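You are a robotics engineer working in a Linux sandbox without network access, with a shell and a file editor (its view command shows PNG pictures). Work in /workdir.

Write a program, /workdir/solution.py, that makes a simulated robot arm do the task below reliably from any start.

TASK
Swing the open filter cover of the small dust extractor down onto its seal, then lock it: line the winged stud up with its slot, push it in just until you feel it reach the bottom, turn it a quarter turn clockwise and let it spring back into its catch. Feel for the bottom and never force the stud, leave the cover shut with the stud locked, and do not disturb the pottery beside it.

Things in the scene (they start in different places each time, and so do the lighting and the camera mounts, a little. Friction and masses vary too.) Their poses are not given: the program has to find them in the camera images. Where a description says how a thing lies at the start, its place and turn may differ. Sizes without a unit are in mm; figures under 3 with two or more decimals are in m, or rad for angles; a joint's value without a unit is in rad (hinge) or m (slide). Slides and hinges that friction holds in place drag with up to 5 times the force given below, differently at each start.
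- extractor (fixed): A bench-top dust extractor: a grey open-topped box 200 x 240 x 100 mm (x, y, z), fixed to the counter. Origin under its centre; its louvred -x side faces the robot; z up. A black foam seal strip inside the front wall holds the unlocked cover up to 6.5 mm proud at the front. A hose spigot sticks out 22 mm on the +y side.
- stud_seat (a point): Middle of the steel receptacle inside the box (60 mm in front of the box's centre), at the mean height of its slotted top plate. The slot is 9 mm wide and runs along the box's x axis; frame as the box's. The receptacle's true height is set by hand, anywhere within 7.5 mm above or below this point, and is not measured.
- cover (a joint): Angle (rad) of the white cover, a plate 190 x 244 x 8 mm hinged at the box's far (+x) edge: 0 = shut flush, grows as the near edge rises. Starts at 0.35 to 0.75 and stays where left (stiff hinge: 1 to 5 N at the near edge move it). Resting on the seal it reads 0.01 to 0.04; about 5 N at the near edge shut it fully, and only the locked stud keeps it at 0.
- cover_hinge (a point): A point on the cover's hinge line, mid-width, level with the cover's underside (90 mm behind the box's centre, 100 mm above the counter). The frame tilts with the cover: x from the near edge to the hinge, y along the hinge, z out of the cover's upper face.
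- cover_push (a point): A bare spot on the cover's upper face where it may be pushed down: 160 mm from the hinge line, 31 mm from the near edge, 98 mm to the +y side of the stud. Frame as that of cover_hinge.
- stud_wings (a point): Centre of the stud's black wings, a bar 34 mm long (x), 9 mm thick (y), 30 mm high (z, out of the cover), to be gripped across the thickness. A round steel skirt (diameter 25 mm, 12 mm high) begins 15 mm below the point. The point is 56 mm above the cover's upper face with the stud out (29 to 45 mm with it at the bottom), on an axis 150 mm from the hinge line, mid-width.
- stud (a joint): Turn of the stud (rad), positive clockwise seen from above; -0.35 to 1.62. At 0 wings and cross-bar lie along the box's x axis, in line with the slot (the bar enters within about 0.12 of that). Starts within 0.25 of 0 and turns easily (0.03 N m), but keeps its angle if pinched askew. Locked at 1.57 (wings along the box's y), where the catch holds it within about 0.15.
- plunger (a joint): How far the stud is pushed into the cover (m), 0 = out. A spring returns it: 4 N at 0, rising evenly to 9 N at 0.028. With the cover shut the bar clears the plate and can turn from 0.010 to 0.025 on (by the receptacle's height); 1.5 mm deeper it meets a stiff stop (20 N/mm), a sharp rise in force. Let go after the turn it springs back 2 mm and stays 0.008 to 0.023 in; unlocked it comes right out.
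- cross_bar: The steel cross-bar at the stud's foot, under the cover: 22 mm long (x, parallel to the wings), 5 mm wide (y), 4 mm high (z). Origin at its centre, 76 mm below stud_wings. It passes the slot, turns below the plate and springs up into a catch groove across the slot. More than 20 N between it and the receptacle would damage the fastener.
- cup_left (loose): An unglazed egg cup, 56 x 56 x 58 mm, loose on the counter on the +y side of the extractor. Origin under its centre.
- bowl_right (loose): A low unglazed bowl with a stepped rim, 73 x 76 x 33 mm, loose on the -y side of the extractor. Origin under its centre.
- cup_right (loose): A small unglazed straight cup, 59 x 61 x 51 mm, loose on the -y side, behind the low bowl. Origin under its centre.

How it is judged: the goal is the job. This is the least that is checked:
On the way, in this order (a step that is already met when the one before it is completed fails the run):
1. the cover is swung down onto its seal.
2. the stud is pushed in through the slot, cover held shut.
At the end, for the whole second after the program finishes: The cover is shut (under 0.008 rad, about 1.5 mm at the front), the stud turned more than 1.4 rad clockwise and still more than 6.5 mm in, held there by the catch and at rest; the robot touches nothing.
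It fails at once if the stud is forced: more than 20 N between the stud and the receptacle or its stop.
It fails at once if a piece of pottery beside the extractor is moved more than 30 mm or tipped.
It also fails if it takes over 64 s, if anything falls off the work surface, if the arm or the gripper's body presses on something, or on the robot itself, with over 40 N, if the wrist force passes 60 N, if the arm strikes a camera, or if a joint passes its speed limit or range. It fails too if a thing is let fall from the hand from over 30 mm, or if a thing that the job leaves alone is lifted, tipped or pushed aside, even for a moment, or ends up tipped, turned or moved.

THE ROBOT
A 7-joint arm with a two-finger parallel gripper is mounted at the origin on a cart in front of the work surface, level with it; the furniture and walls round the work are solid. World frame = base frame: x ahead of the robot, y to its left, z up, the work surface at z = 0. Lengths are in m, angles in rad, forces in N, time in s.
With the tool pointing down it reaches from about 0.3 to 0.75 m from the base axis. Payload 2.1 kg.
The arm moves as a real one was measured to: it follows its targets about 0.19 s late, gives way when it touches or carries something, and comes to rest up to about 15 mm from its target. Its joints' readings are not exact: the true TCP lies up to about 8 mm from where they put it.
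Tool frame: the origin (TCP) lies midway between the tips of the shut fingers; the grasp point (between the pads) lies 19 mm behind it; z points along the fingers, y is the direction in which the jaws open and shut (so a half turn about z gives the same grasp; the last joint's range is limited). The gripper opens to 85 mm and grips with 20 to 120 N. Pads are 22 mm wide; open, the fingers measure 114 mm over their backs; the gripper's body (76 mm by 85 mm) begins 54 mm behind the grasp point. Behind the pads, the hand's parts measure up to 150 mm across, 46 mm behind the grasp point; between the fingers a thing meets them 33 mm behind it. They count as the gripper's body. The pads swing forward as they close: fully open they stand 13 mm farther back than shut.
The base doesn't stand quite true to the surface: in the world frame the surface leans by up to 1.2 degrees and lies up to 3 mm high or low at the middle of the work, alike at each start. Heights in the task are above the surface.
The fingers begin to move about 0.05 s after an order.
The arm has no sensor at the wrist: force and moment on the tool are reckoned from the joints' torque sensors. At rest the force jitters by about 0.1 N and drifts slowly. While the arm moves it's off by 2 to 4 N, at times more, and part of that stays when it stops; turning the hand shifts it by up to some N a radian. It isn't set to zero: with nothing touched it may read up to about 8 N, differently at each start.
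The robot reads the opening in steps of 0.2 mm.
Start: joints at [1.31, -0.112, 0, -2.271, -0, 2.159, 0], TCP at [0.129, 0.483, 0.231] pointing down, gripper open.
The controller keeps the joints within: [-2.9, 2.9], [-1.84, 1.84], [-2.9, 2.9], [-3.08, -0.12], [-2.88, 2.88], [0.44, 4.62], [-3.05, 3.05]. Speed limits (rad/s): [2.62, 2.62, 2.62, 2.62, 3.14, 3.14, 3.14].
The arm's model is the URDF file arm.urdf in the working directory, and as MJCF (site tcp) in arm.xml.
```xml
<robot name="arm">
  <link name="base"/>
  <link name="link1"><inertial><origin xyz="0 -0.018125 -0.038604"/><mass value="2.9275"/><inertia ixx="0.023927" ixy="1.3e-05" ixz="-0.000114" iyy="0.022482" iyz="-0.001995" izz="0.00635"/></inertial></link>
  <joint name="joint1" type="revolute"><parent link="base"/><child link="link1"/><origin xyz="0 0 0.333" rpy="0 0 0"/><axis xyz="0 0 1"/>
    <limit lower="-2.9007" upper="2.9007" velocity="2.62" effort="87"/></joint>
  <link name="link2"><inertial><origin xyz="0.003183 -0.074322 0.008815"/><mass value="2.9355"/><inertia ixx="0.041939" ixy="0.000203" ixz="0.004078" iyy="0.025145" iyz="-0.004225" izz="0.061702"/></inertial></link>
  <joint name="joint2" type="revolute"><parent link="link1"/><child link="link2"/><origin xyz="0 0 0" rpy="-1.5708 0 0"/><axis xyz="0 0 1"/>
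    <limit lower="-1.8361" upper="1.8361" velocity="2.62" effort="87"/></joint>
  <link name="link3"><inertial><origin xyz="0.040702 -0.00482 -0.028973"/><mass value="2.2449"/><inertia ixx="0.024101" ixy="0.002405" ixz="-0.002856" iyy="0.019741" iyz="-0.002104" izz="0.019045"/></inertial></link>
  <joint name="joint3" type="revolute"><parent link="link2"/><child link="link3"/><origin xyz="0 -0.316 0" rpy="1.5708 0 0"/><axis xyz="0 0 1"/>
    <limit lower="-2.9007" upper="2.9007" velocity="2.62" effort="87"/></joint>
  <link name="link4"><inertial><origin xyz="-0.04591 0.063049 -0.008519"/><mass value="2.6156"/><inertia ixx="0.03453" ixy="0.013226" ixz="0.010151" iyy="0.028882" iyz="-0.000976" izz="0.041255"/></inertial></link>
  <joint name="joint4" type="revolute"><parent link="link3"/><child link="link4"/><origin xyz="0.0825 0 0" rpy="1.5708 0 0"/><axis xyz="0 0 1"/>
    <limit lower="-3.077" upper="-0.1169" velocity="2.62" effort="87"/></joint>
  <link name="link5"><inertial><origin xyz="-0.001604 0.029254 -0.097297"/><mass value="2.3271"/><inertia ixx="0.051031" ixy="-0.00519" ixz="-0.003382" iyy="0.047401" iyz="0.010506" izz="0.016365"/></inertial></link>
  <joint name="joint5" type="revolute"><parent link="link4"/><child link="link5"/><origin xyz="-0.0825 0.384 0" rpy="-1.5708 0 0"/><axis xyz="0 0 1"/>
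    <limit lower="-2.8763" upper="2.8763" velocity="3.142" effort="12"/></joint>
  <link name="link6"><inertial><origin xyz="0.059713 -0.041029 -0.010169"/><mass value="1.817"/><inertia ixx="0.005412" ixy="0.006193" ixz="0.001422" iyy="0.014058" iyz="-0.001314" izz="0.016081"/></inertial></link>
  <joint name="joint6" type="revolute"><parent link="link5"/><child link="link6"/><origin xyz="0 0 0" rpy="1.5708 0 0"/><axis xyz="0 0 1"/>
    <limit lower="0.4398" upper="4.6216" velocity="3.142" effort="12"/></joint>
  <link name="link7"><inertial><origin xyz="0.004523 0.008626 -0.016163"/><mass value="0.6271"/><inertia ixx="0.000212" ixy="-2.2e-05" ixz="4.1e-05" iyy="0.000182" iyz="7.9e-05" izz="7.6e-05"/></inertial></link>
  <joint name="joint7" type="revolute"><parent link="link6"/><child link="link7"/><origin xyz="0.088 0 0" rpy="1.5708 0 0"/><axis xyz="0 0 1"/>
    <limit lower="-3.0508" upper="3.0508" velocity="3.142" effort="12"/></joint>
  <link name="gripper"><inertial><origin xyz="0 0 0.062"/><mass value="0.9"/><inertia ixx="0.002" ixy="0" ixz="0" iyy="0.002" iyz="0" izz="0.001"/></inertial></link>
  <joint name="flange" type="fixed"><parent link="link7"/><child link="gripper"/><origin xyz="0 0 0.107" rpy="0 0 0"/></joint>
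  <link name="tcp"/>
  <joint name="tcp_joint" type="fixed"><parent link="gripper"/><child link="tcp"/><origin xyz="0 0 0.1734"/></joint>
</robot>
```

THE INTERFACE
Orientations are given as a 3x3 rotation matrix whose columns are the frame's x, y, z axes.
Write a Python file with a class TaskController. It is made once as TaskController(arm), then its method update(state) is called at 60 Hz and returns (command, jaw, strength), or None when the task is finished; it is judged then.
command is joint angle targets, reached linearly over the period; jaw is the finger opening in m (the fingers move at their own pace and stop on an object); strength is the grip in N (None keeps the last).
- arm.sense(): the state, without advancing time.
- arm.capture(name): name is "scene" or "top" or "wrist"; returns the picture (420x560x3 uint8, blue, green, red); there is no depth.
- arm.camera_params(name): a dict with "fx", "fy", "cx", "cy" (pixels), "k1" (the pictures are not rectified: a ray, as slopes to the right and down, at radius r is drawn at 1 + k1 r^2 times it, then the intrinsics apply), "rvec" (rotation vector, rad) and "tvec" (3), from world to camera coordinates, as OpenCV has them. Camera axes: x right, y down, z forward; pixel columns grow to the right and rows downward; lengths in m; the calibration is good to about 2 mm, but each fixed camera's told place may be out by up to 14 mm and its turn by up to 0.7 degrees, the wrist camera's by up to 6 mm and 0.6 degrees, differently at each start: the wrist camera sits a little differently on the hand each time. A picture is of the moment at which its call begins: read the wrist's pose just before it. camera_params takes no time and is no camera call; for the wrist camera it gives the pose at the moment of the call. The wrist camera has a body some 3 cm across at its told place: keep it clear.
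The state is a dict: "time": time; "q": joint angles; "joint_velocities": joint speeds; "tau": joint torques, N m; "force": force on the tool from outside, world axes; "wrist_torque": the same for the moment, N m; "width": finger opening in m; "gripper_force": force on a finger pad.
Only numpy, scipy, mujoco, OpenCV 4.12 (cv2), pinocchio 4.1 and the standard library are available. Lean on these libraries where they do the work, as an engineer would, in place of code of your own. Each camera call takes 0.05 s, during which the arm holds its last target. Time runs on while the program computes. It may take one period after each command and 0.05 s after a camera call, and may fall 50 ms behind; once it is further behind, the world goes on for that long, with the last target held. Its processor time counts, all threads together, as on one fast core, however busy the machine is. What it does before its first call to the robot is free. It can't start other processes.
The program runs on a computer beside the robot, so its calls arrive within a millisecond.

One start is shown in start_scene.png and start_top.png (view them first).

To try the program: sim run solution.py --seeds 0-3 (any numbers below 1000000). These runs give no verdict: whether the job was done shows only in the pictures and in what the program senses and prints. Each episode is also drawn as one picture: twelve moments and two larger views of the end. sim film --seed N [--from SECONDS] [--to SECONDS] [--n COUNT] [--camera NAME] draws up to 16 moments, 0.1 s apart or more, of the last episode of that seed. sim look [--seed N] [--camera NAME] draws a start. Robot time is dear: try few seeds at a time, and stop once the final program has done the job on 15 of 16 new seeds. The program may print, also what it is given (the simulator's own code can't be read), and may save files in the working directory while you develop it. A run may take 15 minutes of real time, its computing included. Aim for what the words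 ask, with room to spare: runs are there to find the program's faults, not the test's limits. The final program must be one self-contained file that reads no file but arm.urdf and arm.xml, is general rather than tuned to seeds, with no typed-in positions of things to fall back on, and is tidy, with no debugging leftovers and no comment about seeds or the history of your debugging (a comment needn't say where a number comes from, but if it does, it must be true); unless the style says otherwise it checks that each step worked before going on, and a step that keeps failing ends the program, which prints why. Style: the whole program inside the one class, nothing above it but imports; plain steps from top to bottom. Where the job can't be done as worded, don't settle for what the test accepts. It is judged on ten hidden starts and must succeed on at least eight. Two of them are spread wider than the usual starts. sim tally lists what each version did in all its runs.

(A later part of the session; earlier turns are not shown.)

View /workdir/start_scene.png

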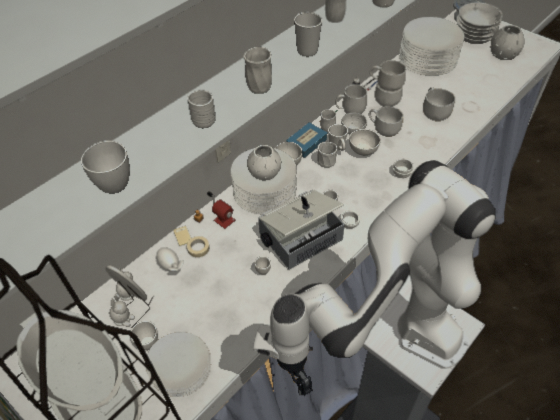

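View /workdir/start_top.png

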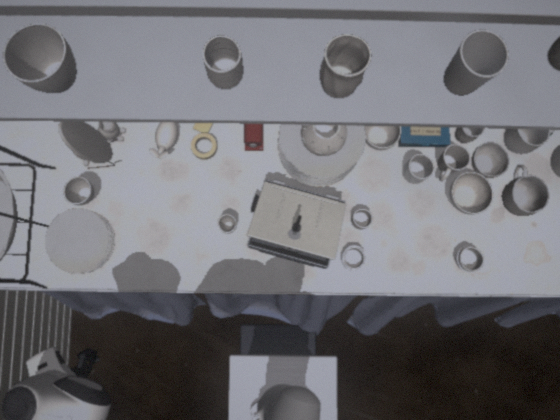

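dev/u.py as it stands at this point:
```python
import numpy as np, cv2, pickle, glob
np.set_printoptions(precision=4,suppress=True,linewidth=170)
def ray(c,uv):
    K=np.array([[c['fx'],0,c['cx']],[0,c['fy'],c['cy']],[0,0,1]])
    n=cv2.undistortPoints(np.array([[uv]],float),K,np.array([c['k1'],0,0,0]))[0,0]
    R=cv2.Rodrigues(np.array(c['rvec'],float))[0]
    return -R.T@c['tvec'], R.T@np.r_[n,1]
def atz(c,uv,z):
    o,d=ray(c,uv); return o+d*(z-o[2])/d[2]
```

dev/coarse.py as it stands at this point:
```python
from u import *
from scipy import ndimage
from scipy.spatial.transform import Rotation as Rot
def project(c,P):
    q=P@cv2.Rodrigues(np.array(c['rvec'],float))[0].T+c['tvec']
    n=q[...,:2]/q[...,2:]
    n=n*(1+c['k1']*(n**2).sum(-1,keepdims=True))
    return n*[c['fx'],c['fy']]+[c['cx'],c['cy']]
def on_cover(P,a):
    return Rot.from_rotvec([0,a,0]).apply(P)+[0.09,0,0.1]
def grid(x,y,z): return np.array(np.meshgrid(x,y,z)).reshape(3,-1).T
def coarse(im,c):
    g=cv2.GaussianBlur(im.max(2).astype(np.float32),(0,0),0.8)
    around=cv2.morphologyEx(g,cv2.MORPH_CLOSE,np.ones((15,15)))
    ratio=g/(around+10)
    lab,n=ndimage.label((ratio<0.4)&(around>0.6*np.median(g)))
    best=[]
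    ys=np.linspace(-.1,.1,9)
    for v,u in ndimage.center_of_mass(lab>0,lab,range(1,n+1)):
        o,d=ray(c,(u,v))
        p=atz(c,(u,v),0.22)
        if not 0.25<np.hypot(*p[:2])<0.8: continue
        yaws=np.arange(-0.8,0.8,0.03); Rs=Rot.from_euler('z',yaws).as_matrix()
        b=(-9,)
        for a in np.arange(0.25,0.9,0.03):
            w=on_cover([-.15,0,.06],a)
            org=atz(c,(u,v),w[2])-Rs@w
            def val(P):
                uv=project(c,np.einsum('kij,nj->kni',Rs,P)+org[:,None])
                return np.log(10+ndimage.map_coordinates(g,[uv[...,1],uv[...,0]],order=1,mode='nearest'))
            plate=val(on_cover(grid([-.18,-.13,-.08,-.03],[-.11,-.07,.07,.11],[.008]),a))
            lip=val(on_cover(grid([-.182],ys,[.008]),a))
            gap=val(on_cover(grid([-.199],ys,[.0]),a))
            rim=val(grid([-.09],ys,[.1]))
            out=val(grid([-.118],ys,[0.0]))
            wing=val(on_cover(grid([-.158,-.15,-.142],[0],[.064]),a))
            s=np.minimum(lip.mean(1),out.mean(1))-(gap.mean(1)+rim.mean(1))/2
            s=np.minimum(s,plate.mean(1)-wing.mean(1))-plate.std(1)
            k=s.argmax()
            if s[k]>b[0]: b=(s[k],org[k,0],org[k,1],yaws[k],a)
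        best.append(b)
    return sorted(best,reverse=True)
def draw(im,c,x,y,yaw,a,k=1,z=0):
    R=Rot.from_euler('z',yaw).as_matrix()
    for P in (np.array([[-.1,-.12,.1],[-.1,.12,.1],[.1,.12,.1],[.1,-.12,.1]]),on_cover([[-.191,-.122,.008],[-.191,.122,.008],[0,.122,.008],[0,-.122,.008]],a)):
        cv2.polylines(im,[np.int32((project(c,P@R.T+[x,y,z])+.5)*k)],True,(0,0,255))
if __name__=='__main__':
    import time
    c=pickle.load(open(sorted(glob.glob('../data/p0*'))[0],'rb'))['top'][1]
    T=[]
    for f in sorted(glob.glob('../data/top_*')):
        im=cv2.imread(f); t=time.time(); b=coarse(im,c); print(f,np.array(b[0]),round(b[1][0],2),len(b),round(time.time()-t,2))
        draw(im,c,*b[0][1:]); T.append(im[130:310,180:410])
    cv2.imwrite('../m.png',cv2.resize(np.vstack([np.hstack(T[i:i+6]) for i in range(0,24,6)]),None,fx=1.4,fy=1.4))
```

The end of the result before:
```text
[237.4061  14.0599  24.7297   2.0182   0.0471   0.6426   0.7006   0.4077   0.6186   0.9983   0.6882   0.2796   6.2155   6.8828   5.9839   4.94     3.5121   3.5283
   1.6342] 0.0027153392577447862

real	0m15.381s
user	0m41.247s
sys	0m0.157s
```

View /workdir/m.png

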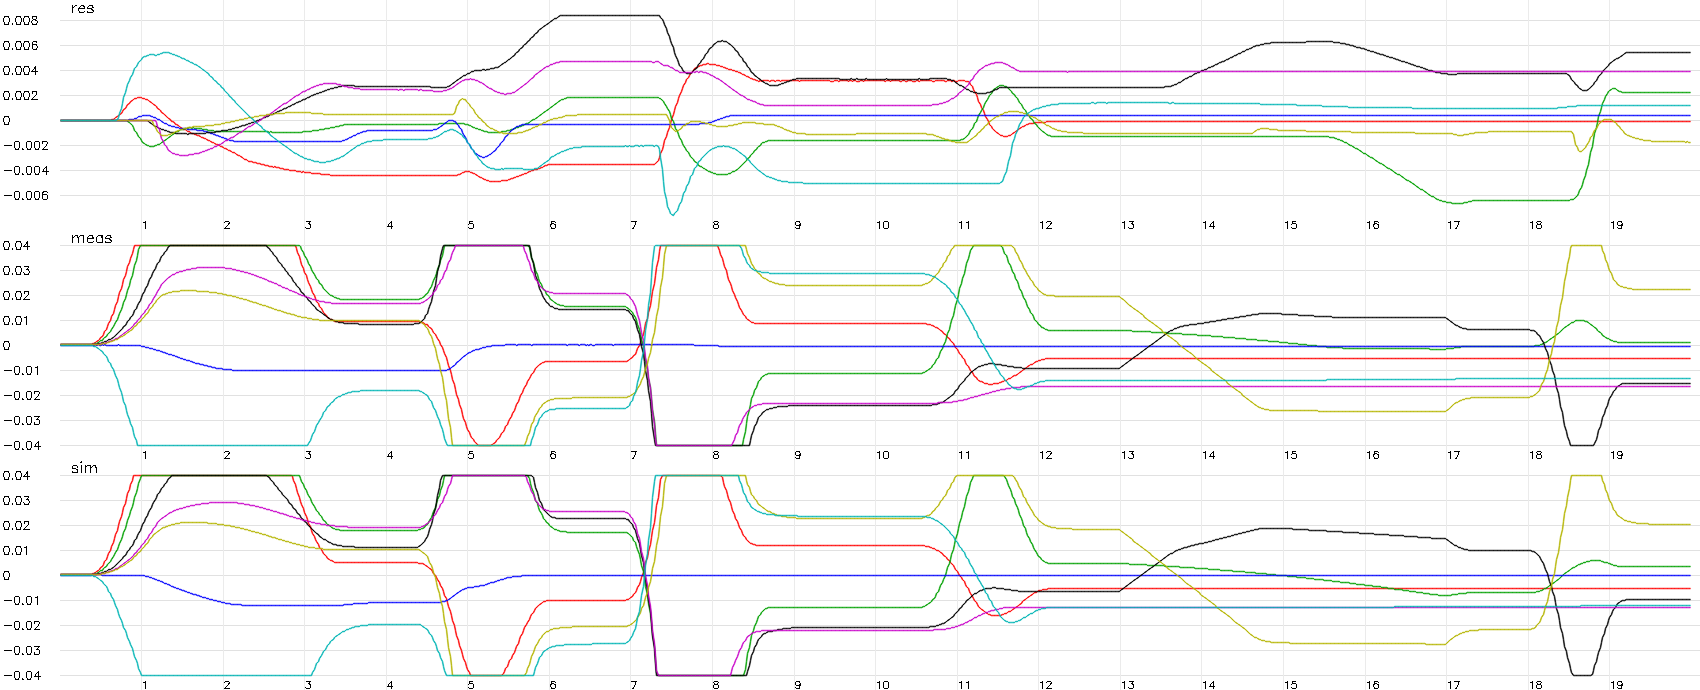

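```bash
cd /workdir/dev; python3 -c "
from u import *
F=sorted(glob.glob('../data/p1*')); P=[pickle.load(open(f,'rb'))[1] for f in F]
Z=lambda im:cv2.resize((255*(im/255.)**.6).astype('u1'),None,fx=3.4,fy=3.4,interpolation=cv2.INTER_CUBIC)
cv2.imwrite('../m.png',np.vstack([np.hstack([Z(P[0][4]['im'][115:335,120:410]),Z(P[0][3]['im'][115:335,120:410])]),np.hstack([Z(P[1][2]['im'][95:315,110:400]),Z(P[1][3]['im'][150:370,120:410])])]))
"
```

View /workdir/m.png

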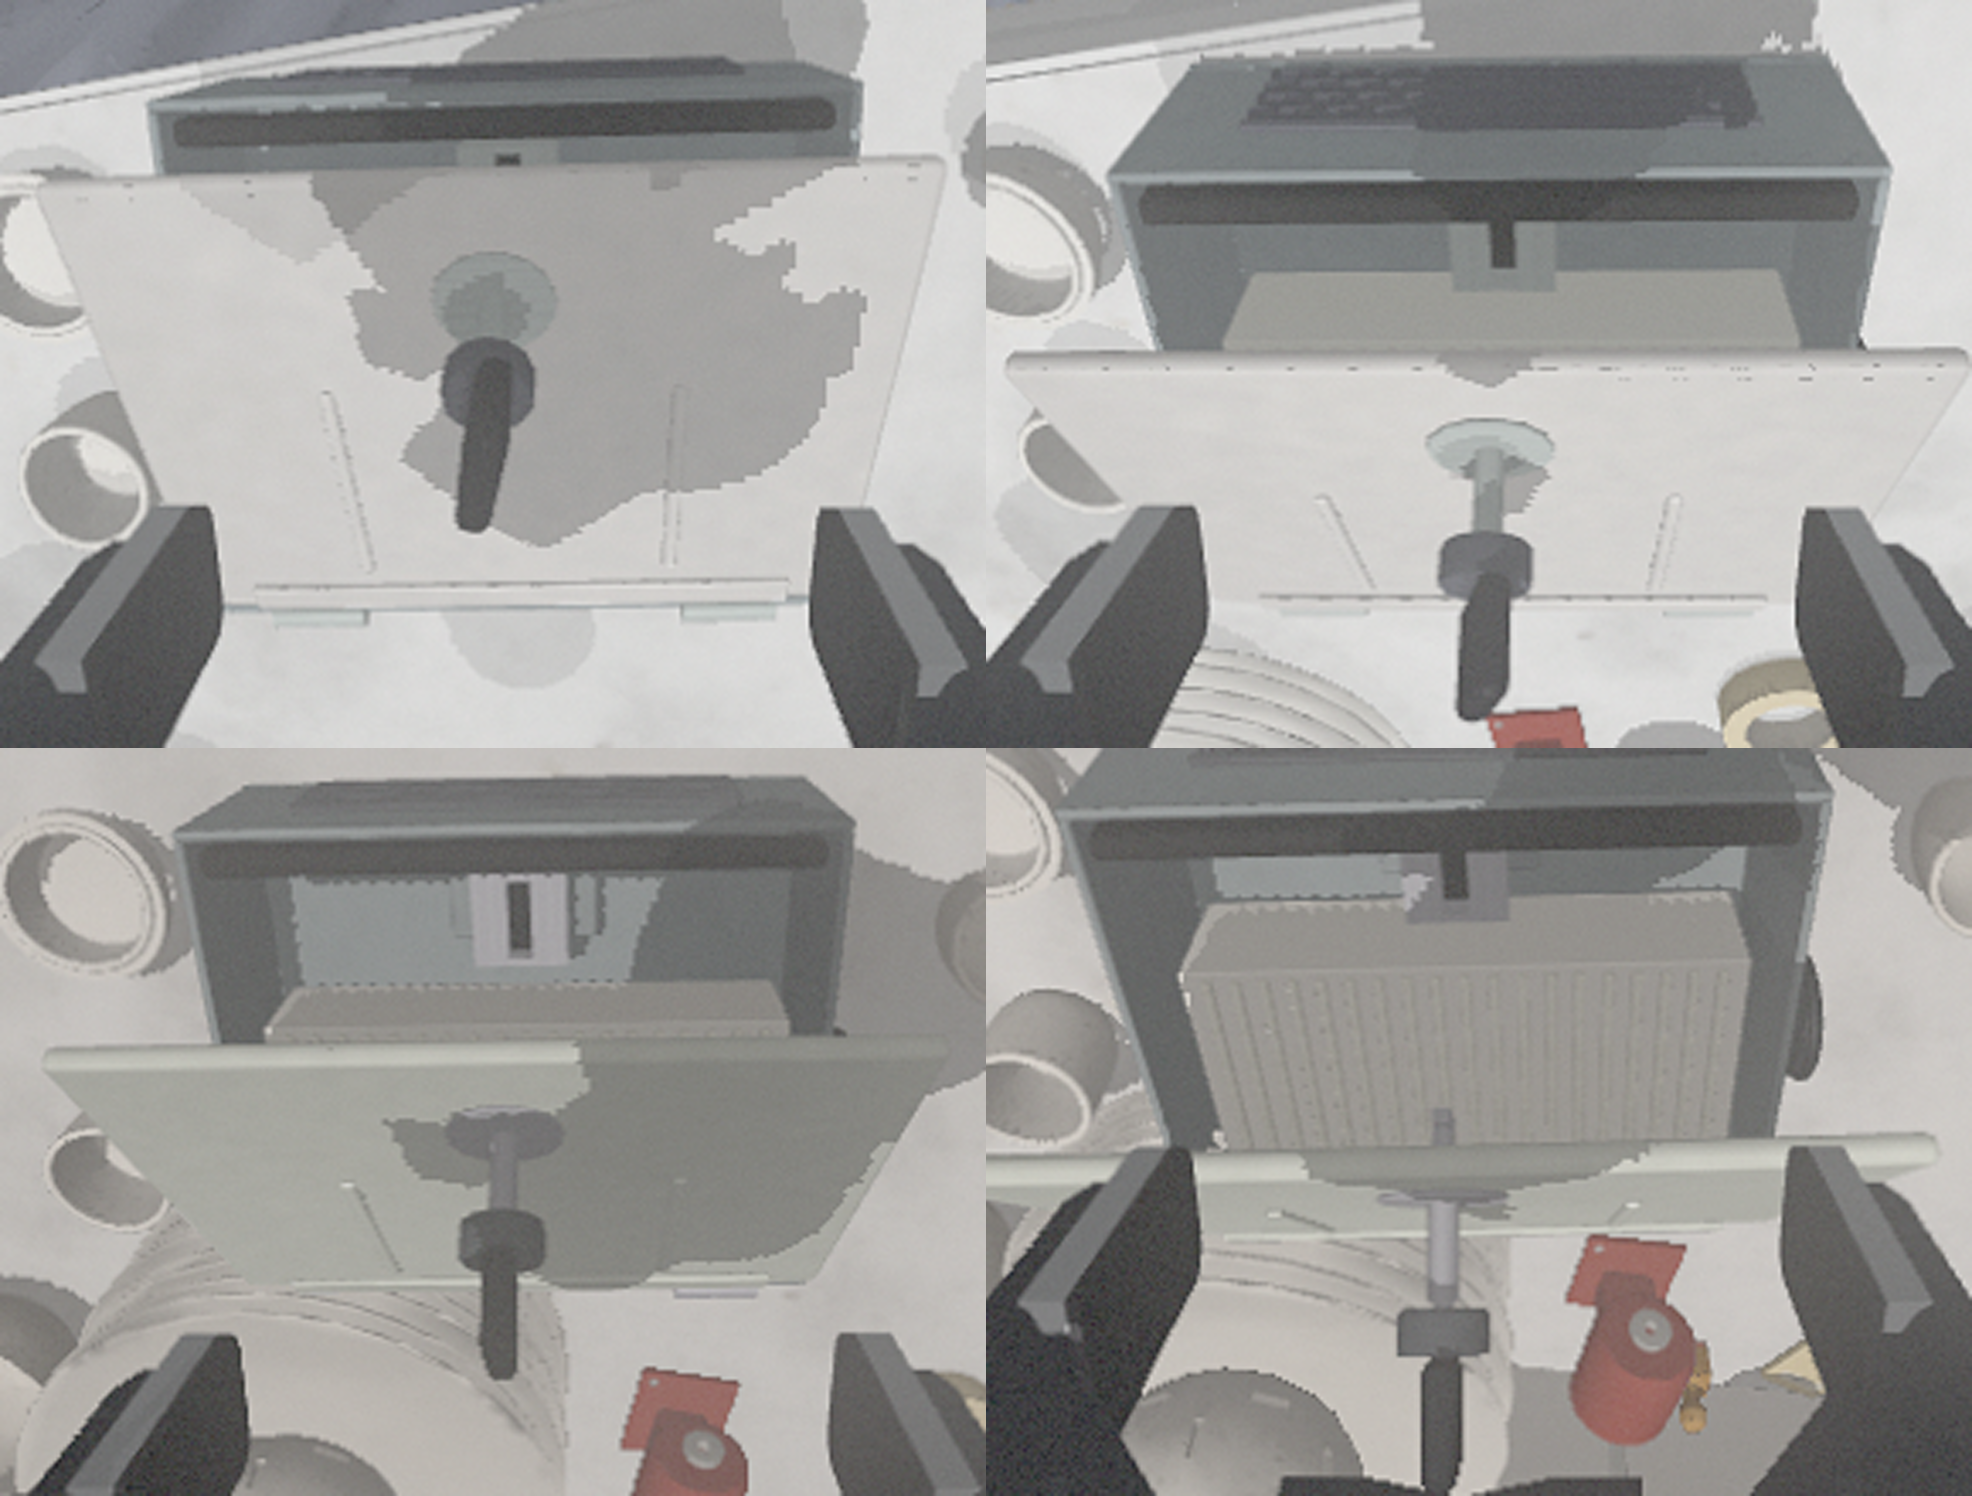

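```bash
cd /workdir; cat > solution.py <<'E'
from collections import deque
from itertools import product

import cv2
import mujoco
import numpy as np
from scipy import ndimage, optimize
from scipy.spatial.transform import Rotation


class TaskController:
    """Swings the extractor's cover shut and locks its quarter-turn stud.

    Each step is a generator that yields once per control period. The extractor is
    described by the vector `box`: x, y, z, roll, pitch, yaw, cover angle, stud turn
    and plunger depth.
    """

    X, Y, Z, ROLL, PITCH, YAW, COVER, TURN, DEPTH = range(9)
    DT = 1 / 60
    LAG = 11                                    # periods by which the arm trails
    HINGE = np.array([0.09, 0.0, 0.1])          # box frame
    PUSH = np.array([-0.16, 0.098, 0.008])      # cover frame
    WINGS = np.array([-0.15, 0.0, 0.064])       # cover frame, stud out
    DOWN = np.diag([1.0, -1.0, -1.0])           # tool down, camera on the robot's side
    OPEN = 0.085

    # Feedback per axis (x, y, z, roll, pitch, yaw): proportional and integral gains.
    # Axes that a contact constrains get no integral, which would only build up force.
    FREE = np.array([[1.0] * 6, [5.0] * 6])
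    PRESSING = np.array([[1, 1, 0, 1, 1, 1], [0, 0, 0, 5, 5, 5.0]])
    GRIPPING = np.array([[1, 1, 0, 1, 1, 1], [0, 0, 0, 0, 0, 5.0]])

    def __init__(self, arm):
        self.arm = arm
        self.model = mujoco.MjModel.from_xml_path("arm.xml")
        self.data = mujoco.MjData(self.model)
        self.command = None
        self.jaw = self.OPEN
        self.gains = self.FREE
        self.trim = np.zeros(6)
        self.goals = deque(maxlen=self.LAG)
        self.forces = deque(maxlen=10)
        self.tare = 0.0
        self.camera_shift = np.zeros(3)
        self.box = None
        self.steps = self.job()

    def update(self, state):
        self.state = state
        self.p, self.R = self.tool_pose(state["q"])
        self.forces.append(state["force"][2])
        if self.command is None:
            self.command = np.array(state["q"], float)
            self.goal_p, self.goal_R = self.p.copy(), self.R.copy()
        try:
            next(self.steps)
        except StopIteration:
            return None
        except RuntimeError as why:
            print("Stopped:", why)
            return None
        self.track_goal()
        return self.command, self.jaw, 30.0

    # ------------------------------------------------------------------ the job

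    def job(self):
        yield from self.find_extractor()
        yield from self.shut_cover()
        yield from self.look_at_stud()
        yield from self.grip_wings()
        yield from self.turn_stud(0.0, 0.8)
        yield from self.push_to_bottom()
        yield from self.turn_stud(np.pi / 2, 2.5)
        yield from self.let_spring_back()
        yield from self.let_go()

    def find_extractor(self):
        """Get a rough place from the top camera, then measure it from the wrist."""
        for guess in self.rough_places()[:3]:
            self.box = guess
            yield from self.move(self.on_box([-0.08, 0, 0.34]), self.hand(lean=0.2), 3.0)
            yield from self.wait(0.5)
            if self.look([0.04, 0.04, 0.012, 0, 0, 0.12, 0.15, 0, 0]):
                return
        raise RuntimeError("the extractor was not found in the pictures")

    def shut_cover(self):
        """Sweep the cover down with the shut fingertips and press it home."""
        start = self.box[self.COVER] + 0.13
        self.jaw = 0.0
        p, R = self.pushing_pose(start)
        yield from self.move([p[0], p[1], max(self.p[2] - 0.02, p[2])], R, 1.3)
        yield from self.move(p, R, 1.0)
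        yield from self.wait(0.3)
        self.tare = np.mean(self.forces)
        for share in self.ramp(1.0 + 3.5 * start):
            self.goal_p, self.goal_R = self.pushing_pose(start + share * (0.09 - start))
            if self.load() > 30:
                raise RuntimeError("the cover is blocked")
            yield
        self.gains = self.PRESSING
        yield from self.press(18.0)
        gap = self.p[2] - self.pushing_pose(0.0)[0][2]
        print("gap", gap)
        yield from self.ease_off()
        self.box[self.COVER] = 0.025
        yield from self.move([*self.p[:2], self.wings()[2] + 0.04], self.hand(), 1.0)
        if abs(gap) > 0.010:
            raise RuntimeError(f"the cover stopped {gap * 1e3:.0f} mm from shut")

    def look_at_stud(self):
        self.jaw = self.OPEN
        for height in (0.04, 0.06):
            yield from self.move(self.wings() + [0, 0, height], self.hand(), 1.3)
            yield from self.wait(0.5)
            if self.look([0.012, 0.012, 0.008, 0, 0, 0.03, 0, 0, 0]):
                return
        raise RuntimeError("the stud was not found in the wrist picture")

    def grip_wings(self):
        """Grip the wings square, with the fingertips just clear of the skirt."""
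        grip = self.on_cover(self.WINGS - [0, 0, 0.011])
        R = self.hand(turn=self.box[self.TURN])
        self.jaw = 0.035
        yield from self.move(grip + [0, 0, 0.035], R, 0.8)
        yield from self.move(grip, R, 1.2)
        yield from self.settle()
        self.tare = np.mean(self.forces)
        self.gains = 0 * self.FREE
        self.jaw = 0.0
        yield from self.wait(0.8)
        if not 0.006 < self.state["width"] < 0.012:
            raise RuntimeError("the wings were not gripped")
        self.hold_here(self.GRIPPING)
        self.out_height = self.p[2]

    def turn_stud(self, turn, seconds):
        axis = self.box_rotation(self.box)[:, 2]
        spin = Rotation.from_rotvec(axis * (self.box[self.TURN] - turn)).as_matrix()
        yield from self.move(self.goal_p, spin @ self.goal_R, seconds)
        yield from self.wait(0.6)
        self.box[self.TURN] = turn

    def push_to_bottom(self):
        """Push until the hand stalls and the force climbs clear of the spring's."""
        heights = deque(maxlen=24)
        while True:
            heights.append(self.p[2])
            depth = self.out_height - self.p[2]
            extra = self.load() - (4 + 5 * depth / 0.028)
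            stalled = len(heights) == heights.maxlen and heights[0] - heights[-1] < 0.0005
            if (stalled and extra > 4) or extra > 9 or depth > 0.036:
                break
            self.goal_p[2] -= 0.008 * self.DT
            yield
        print("depth", depth, extra)
        yield from self.wait(0.3)

    def let_spring_back(self):
        yield from self.ease_off()
        yield from self.wait(0.3)
        print("kept", self.out_height - self.p[2])

    def let_go(self):
        self.jaw = 0.035
        yield from self.wait(0.6)
        self.hold_here(self.FREE)
        yield from self.move(self.wings() + [0, 0, 0.04], self.goal_R, 1.0)

    # ------------------------------------------------------------------- touch

    def load(self):
        """Smoothed upward force on the tool since the last tare."""
        return np.mean(self.forces) - self.tare

    def press(self, force):
        floor = self.goal_p[2] - 0.08
        while self.load() < force:
            if self.goal_p[2] < floor:
                raise RuntimeError("the cover was not felt")
            self.goal_p[2] -= 0.02 * self.DT
            yield
        yield from self.wait(0.3)

    def ease_off(self):
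        """Raise the hand until it carries next to no load."""
        ceiling = self.goal_p[2] + 0.07
        while self.load() > 1.5 and self.goal_p[2] < ceiling:
            self.goal_p[2] += np.clip(0.003 * self.load(), 0.008, 0.04) * self.DT
            yield

    # ------------------------------------------------------------------ motion

    def tool_pose(self, q):
        self.data.qpos[:] = q
        mujoco.mj_kinematics(self.model, self.data)
        site = self.data.site("tcp")
        return site.xpos.copy(), site.xmat.reshape(3, 3).copy()

    @staticmethod
    def pose_error(p, R, from_p, from_R):
        return np.r_[p - from_p, Rotation.from_matrix(R @ from_R.T).as_rotvec()]

    def track_goal(self):
        """Set the joint targets, correcting for friction by the measured tool pose."""
        self.goals.append((self.goal_p.copy(), self.goal_R))
        error = self.pose_error(*self.goals[0], self.p, self.R)
        limit = np.repeat([0.03, 0.08], 3)
        self.trim = np.clip(self.trim + self.gains[1] * error * self.DT, -limit, limit)
        self.offset = self.trim + np.clip(self.gains[0] * error, -limit, limit)
        p = self.goal_p + self.offset[:3]
        R = Rotation.from_rotvec(self.offset[3:]).as_matrix() @ self.goal_R
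        q = self.command.copy()
        jacobian = np.zeros((7, 7))
        jacobian[6, 2] = 1                      # joint 3 stays at zero: elbow up
        for _ in range(2):
            error = self.pose_error(p, R, *self.tool_pose(q))
            mujoco.mj_comPos(self.model, self.data)
            mujoco.mj_jacSite(self.model, self.data, jacobian[:3], jacobian[3:6], 0)
            q += np.linalg.lstsq(jacobian, np.r_[error, -q[2]], rcond=1e-3)[0]
        q = self.command + np.clip(q - self.command, -1.8 * self.DT, 1.8 * self.DT)
        low, high = self.model.jnt_range.T
        self.command = np.clip(q, low + 0.03, high - 0.03)

    def hold_here(self, gains):
        """Take the present pose as the goal, leaving the joint targets as they are."""
        self.goal_p, self.goal_R = self.p.copy(), self.R.copy()
        self.trim = self.pose_error(*self.tool_pose(self.command), self.p, self.R)
        self.goals.clear()
        self.gains = gains

    def ramp(self, seconds):
        u = np.linspace(0, 1, round(seconds / self.DT) + 1)[1:]
        return u * u * (3 - 2 * u)

    def wait(self, seconds):
        for _ in range(round(seconds / self.DT)):
            yield

    def move(self, p, R, seconds):
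        """Move the goal smoothly, on an arc about the base so as to stay clear of it."""
        a, b = (np.array([np.hypot(x, y), np.arctan2(y, x), z]) for x, y, z in (self.goal_p, p))
        start = self.goal_R
        spin = Rotation.from_matrix(R @ start.T).as_rotvec()
        for share in self.ramp(seconds):
            radius, bearing, z = a + share * (b - a)
            self.goal_p = np.array([radius * np.cos(bearing), radius * np.sin(bearing), z])
            self.goal_R = Rotation.from_rotvec(share * spin).as_matrix() @ start
            yield

    def settle(self):
        yield from self.wait(0.3)
        for _ in range(round(2.0 / self.DT)):
            error = np.abs(self.pose_error(self.goal_p, self.goal_R, self.p, self.R))
            if error[:3].max() < 0.0006 and error[3:].max() < 0.006:
                break
            yield
        if error[:3].max() > 0.003:
            raise RuntimeError("the hand did not reach the stud")

    # ---------------------------------------------------------------- geometry

    def box_rotation(self, box):
        return Rotation.from_euler("xyz", box[self.ROLL:self.YAW + 1]).as_matrix()

    def on_box(self, points, box=None):
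        box = self.box if box is None else box
        return np.asarray(points) @ self.box_rotation(box).T + box[:3]

    def on_cover(self, points, box=None):
        box = self.box if box is None else box
        tilt = Rotation.from_rotvec([0, box[self.COVER], 0])
        return self.on_box(tilt.apply(points) + self.HINGE, box)

    def on_stud(self, points, box):
        turned = Rotation.from_rotvec([0, 0, -box[self.TURN]]).apply(points)
        return self.on_cover(turned + self.WINGS - [0, 0, box[self.DEPTH]], box)

    def wings(self):
        return self.on_cover(self.WINGS)

    def hand(self, turn=0.0, lean=0.0):
        """Tool pointing into the box, turned clockwise, wrist leaning to the robot."""
        local = Rotation.from_euler("yz", [-lean, -turn]).as_matrix()
        return self.box_rotation(self.box) @ local @ self.DOWN

    def pushing_pose(self, angle):
        """Tool pose with the fingertips' edge on the push spot of a cover at `angle`."""
        box = self.box.copy()
        box[self.COVER] = angle
        lean = 0.3 * max(angle - 0.09, 0)       # keeps the wrist from the shelf behind
        edge = [0, 0, 0.011 * np.sin(angle + lean)]
        return self.on_cover(self.PUSH + edge, box), self.hand(lean=lean)

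    # ------------------------------------------------------------------ vision

    @staticmethod
    def project(camera, points):
        seen = points @ cv2.Rodrigues(np.array(camera["rvec"], float))[0].T + camera["tvec"]
        slopes = seen[..., :2] / seen[..., 2:]
        slopes = slopes * (1 + camera["k1"] * (slopes ** 2).sum(-1, keepdims=True))
        return slopes * [camera["fx"], camera["fy"]] + [camera["cx"], camera["cy"]]

    @staticmethod
    def at_height(camera, pixel, z):
        K = np.array([[camera["fx"], 0, camera["cx"]], [0, camera["fy"], camera["cy"]], [0, 0, 1]])
        slopes = cv2.undistortPoints(np.array([[pixel]], float), K, np.array([camera["k1"], 0, 0, 0]))
        R = cv2.Rodrigues(np.array(camera["rvec"], float))[0]
        origin, ray = -R.T @ camera["tvec"], R.T @ np.r_[slopes.ravel(), 1]
        return origin + ray * (z - origin[2]) / ray[2]

    @staticmethod
    def sample(image, pixels):
        return ndimage.map_coordinates(image, [pixels[..., 1], pixels[..., 0]], order=1, mode="nearest")

    def rough_places(self):
        """Extractor poses that explain the top picture, best first.

        Each small dark spot is tried as the wings. The right one has an even, light
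        cover round it and the dark open box in front of that.
        """
        camera = self.arm.camera_params("top")
        grey = cv2.GaussianBlur(self.arm.capture("top").max(2).astype(np.float32), (0, 0), 0.8)
        around = cv2.morphologyEx(grey, cv2.MORPH_CLOSE, np.ones((15, 15)))
        labels, count = ndimage.label((grey < 0.5 * around) & (around > 0.6 * np.median(grey)))
        spots = [(u, v) for v, u in ndimage.center_of_mass(labels > 0, labels, range(1, count + 1))]
        spots = [s for s in spots if 0.25 < np.hypot(*self.at_height(camera, s, 0.22)[:2]) < 0.8]
        shade = np.log(grey + 10)
        yaws = np.arange(-0.8, 0.8, 0.03)
        spins = Rotation.from_euler("z", yaws).as_matrix()
        across = np.linspace(-0.1, 0.1, 9)
        found = {}
        for angle in np.arange(0.25, 0.9, 0.03):
            box = np.zeros(9)
            box[self.COVER] = angle
            wings = self.on_cover(self.WINGS, box)
            patches = [
                self.on_cover(list(product([-0.18, -0.13, -0.08, -0.03], [-0.11, -0.07, 0.07, 0.11], [0.008])), box),
                self.on_cover(list(product([-0.182], across, [0.008])), box),
                self.on_cover(list(product([-0.199], across, [0.0])), box),
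                np.array(list(product([-0.09], across, [0.1]))),
                np.array(list(product([-0.118], across, [0.0]))),
                self.on_cover(list(product([-0.158, -0.15, -0.142], [0.0], [0.064])), box)]
            patches = [np.einsum("kij,nj->kni", spins, patch - wings) for patch in patches]
            for spot in spots:
                centre = self.at_height(camera, spot, wings[2])
                plate, lip, gap, rim, counter, stud = (
                    self.sample(shade, self.project(camera, patch + centre)) for patch in patches)
                light = np.median(plate, 1)
                opening = (gap.mean(1) + rim.mean(1)) / 2
                score = np.min([lip.mean(1) - opening, light - stud.mean(1),
                                counter.mean(1) - opening + 0.3], 0)
                score += 0.3 * (counter.mean(1) - rim.mean(1)) - np.abs(plate.T - light).mean(0)
                k = score.argmax()
                if spot not in found or score[k] > found[spot][0]:
                    found[spot] = score[k], np.r_[centre - spins[k] @ wings, 0, 0, yaws[k], angle, 0, 0]
        ranked = sorted(found.values(), key=lambda item: -item[0])
        print("rough", [round(float(s), 2) for s, _ in ranked[:3]])
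        return [box for _, box in ranked]

    def look(self, search):
        """Measure `box` in a wrist picture, up to `search` from its present value."""
        p, R = self.tool_pose(self.arm.sense()["q"])
        told = self.arm.camera_params("wrist")
        grey = cv2.cvtColor(self.arm.capture("wrist"), cv2.COLOR_BGR2GRAY).astype(np.float32)

        # The open fingertips show where the camera really sits on the hand.
        def fingers(shift):
            return self.project(told, (self.finger_edges() - shift) @ R.T + p)

        shift = self.match_outline(grey, fingers, self.camera_shift, np.full(3, 0.008))
        shift, (seen,) = self.fit_outline(grey, lambda s: [fingers], shift, np.full(3, 0.01), (3, 2, 2))
        if seen > 0.7:
            self.camera_shift = shift
        print("fingers", shift * 1e3, seen)

        def pixels(points):
            return self.project(told, points - R @ self.camera_shift)

        def body(box):
            return pixels(self.body_edges(box))

        box = self.match_outline(grey, body, self.box, np.array(search))
        doubt = np.array([0.02, 0.02, 0.01, 0.015, 0.015, 0.05, 0.1 if search[self.COVER] else 0.008, 0.5, 1e-5])
        box, seen = self.fit_outline(grey, lambda b: [body, self.stud_edges(b, pixels)], box, doubt, (8, 8, 5, 3, 2, 2))
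        print("box", box.round(4), seen)
        if min(seen) < 0.6:
            return False
        self.box = box
        return True

    # An outline is an array of short pieces of edge, each a pair of points, that run
    # in the picture with the dark side on their left.

    @staticmethod
    def pieces(corners, count):
        """Cut each leg of a chain of corners into `count` pieces."""
        legs = [np.linspace(a, b, count + 3)[1:-1] for a, b in zip(corners, corners[1:])]
        return np.concatenate([np.stack([leg[:-1], leg[1:]], 1) for leg in legs])

    def finger_edges(self):
        """Tip, inner edge and far edge of both open pads, in the tool frame."""
        y, z = self.state["width"] / 2, -0.013
        pad = self.pieces([[0.011, y, z - 0.025], [0.011, y, z], [-0.011, y, z], [-0.011, y + 0.007, z]], 6)
        return np.concatenate([pad, pad[:, ::-1] * [1, -1, 1]])

    def body_edges(self, box):
        """The dark box against the counter, and the cover's near edge against the box."""
        side = self.pieces([[-0.1, 0.08, 0], [-0.1, 0.12, 0], [-0.1, 0.12, 0.1]], 6)
        if self.box[self.COVER] > 0.2:
            side = np.concatenate([side, self.pieces([[-0.1, 0.12, 0.1], [-0.065, 0.12, 0.1]], 6)])
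        walls = np.concatenate([side[:, ::-1], side * [1, -1, 1]])
        lip = self.pieces([[-0.19, -0.105, 0.001], [-0.19, 0.105, 0.001]], 20)
        return np.concatenate([self.on_box(walls.reshape(-1, 3), box),
                               self.on_cover(lip.reshape(-1, 3), box)]).reshape(-1, 2, 3)

    def stud_edges(self, box, pixels):
        """The silhouette of wings and skirt as seen near `box`, as a function of the pose."""
        ring = np.array([[np.cos(a), np.sin(a), 0] for a in np.arange(24) * np.pi / 12])
        skirt = np.concatenate([0.0125 * ring + [0, 0, z] for z in (-0.015, -0.027)])
        ball = np.concatenate([np.cos(a) * ring + [0, 0, np.sin(a)] for a in np.linspace(-1.3, 1.3, 7)])
        radius = 0.004
        core = np.array(list(product([-1, 1], repeat=3))) * (np.array([0.017, 0.0045, 0.015]) - radius)
        wings = (core[:, None] + radius * ball).reshape(-1, 3)
        hulls = []
        for solid in (skirt, wings):
            flat = pixels(self.on_stud(solid, box)).astype(np.float32)
            order = cv2.convexHull(flat, clockwise=True, returnPoints=False).ravel()
            hulls.append((solid[order], flat[order]))
        edges = []
        for (corners, flat), (_, other) in zip(hulls, hulls[::-1]):
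            for i in range(len(corners)):
                length = np.linalg.norm(flat[i] - flat[i - 1])
                marks = np.linspace(corners[i - 1], corners[i], int(length / 2.5 + 0.6) + 1)
                spots = np.linspace(flat[i - 1], flat[i], len(marks))
                edges += [marks[k:k + 2] for k in range(len(marks) - 1)
                          if cv2.pointPolygonTest(other, spots[k].tolist(), True) < -3]
        edges = np.array(edges).reshape(-1, 3)
        return lambda b: pixels(self.on_stud(edges, b)).reshape(-1, 2, 2)

    @staticmethod
    def middles_and_normals(edges):
        """Middle of each piece, and the unit vector from its dark to its light side."""
        along = edges[:, 1] - edges[:, 0]
        along /= np.linalg.norm(along, axis=1, keepdims=True)
        return edges.mean(1), along[:, ::-1] * [-1, 1]

    def match_outline(self, grey, outline, guess, search):
        """Search widely for the parameters at which an outline parts dark from light."""
        shade = np.log(cv2.GaussianBlur(grey, (0, 0), 1.5) + 10)
        free = search > 0
        spread = np.diag(search)[free]

        def cost(step):
            middle, normal = self.middles_and_normals(outline(guess + step @ spread))
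            dark, light = self.sample(shade, np.array([middle - 3 * normal, middle + 3 * normal]))
            return -np.tanh(light - dark).mean()

        best = optimize.differential_evolution(cost, [(-1, 1)] * free.sum(), popsize=12, maxiter=45,
                                               tol=0.005, polish=False, seed=0)
        return guess + best.x @ spread

    def fit_outline(self, grey, outlines_near, guess, doubt, reaches):
        """Fit outlines to the nearby edges; also give the share of each that was seen."""
        grey = cv2.GaussianBlur(grey, (0, 0), 0.7)
        value = guess
        for reach in reaches:
            outlines = outlines_near(value)
            parts = [outline(value) for outline in outlines]
            middle, normal = self.middles_and_normals(np.concatenate(parts))
            steps = np.arange(-reach - 0.5, reach + 0.6, 0.25)
            profile = self.sample(grey, middle[:, None] + steps[:, None] * normal[:, None])
            rise = profile[:, 4:] - profile[:, :-4]
            contrast = rise / (profile[:, 4:] + profile[:, :-4] + 20)
            peak = (contrast if reach > 2 else rise).argmax(1)
            found = contrast[np.arange(len(peak)), peak] > 0.03
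            target = middle + steps[peak + 2, None] * normal

            def misses(v):
                middles = np.concatenate([outline(v) for outline in outlines]).mean(1)
                return ((middles - target) * normal).sum(1)

            value = optimize.least_squares(
                lambda v: np.r_[misses(v)[found], 0.5 * (v - guess) / doubt], value,
                x_scale=doubt, loss="soft_l1", f_scale=0.5, max_nfev=10).x
        good = found & (np.abs(misses(value)) < 1.2)
        return value, [part.mean() for part in np.split(good, np.cumsum([len(p) for p in parts])[:-1])]
E
cat > dev/vis.py <<'E'
import sys,os; os.chdir('/workdir'); sys.path[:0]=['/workdir','/workdir/dev']
from u import *; import solution,time
class Arm:
    def sense(s): return {'q':None}
    def camera_params(s,n): return s.pic['c']
    def capture(s,n): return s.pic['im']
class T(solution.TaskController):
    def tool_pose(s,q): return s.arm.pic['pose']
    def fit_outline(s,grey,near,*a):
        v,seen=super().fit_outline(grey,near,*a)
        for o in near(v):
            m,n=s.middles_and_normals(o(v))
            for p,q in zip(m,n):
                cv2.line(s.im,np.int32((p+.5)*s.k),np.int32((p+.5+2*q)*s.k),(0,255,0)); cv2.circle(s.im,np.int32((p+.5)*s.k),1,(0,0,255),-1)
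        return v,seen
    def go(s,pic,search,k=3):
        s.arm.pic=pic; s.state={'width':pic['w']}; s.k=k
        s.im=cv2.resize((255*(pic['im']/255.)**.6).astype('u1'),None,fx=k,fy=k,interpolation=cv2.INTER_CUBIC)
        t=time.time(); r=s.look(search); print('  t',time.time()-t); return s.im
if __name__=='__main__':
    O=[]
    for f in sorted(glob.glob('data/p1*')):
        P=pickle.load(open(f,'rb'))[1]; c=T(Arm()); row=[]
        for i in (2,3):
            c.arm.pic=P[0]; c.box=c.rough_places()[0]; print(c.box)
            row.append(c.go(P[i],[0.04, 0.04, 0.012, 0, 0, 0.12, 0.15, 0, 0])[270:1050,300:1260])
        O.append(np.hstack(row))
    cv2.imwrite('m.png',np.vstack(O))
E
OMP_NUM_THREADS=1 python3 dev/vis.py
```

View /workdir/m.png

```text
rough [0.7, 0.06, 0.06]
[ 0.466   0.1478 -0.      0.      0.     -0.14    0.34    0.      0.    ]
fingers [-2.0679  3.6449  4.5552] 0.75
box [ 0.4622  0.1359  0.004   0.0044 -0.0296 -0.1224  0.3905  0.2146 -0.    ] [np.float64(0.9821428571428571), np.float64(0.9787234042553191)]
  t 0.5140886306762695
rough [0.7, 0.06, 0.06]
[ 0.466   0.1478 -0.      0.      0.     -0.14    0.34    0.      0.    ]
fingers [-2.2625  3.7748  4.1902] 0.7777777777777778
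box [ 0.4628  0.1408  0.0016  0.011  -0.0224 -0.1223  0.397  -0.0707  0.    ] [np.float64(0.875), np.float64(0.8360655737704918)]
  t 0.5770771503448486
rough [1.41, 0.5, 0.28]
[ 0.5572 -0.0205 -0.      0.      0.      0.22    0.55    0.      0.    ]
fingers [-4.522   2.0576  3.0009] 0.75
box [ 0.561  -0.0505  0.0083 -0.0315  0.0418  0.2256  0.5321  0.053  -0.    ] [np.float64(0.7321428571428571), np.float64(0.9074074074074074)]
  t 0.5241453647613525
rough [1.41, 0.5, 0.28]
[ 0.5572 -0.0205 -0.      0.      0.      0.22    0.55    0.      0.    ]
fingers [-4.4811  2.0002  3.1572] 0.7222222222222222
box [ 0.5628 -0.0421  0.0013 -0.017  -0.0065  0.2257  0.5979  0.027   0.    ] [np.float64(0.6964285714285714), np.float64(0.9682539682539683)]
  t 0.6237516403198242
```

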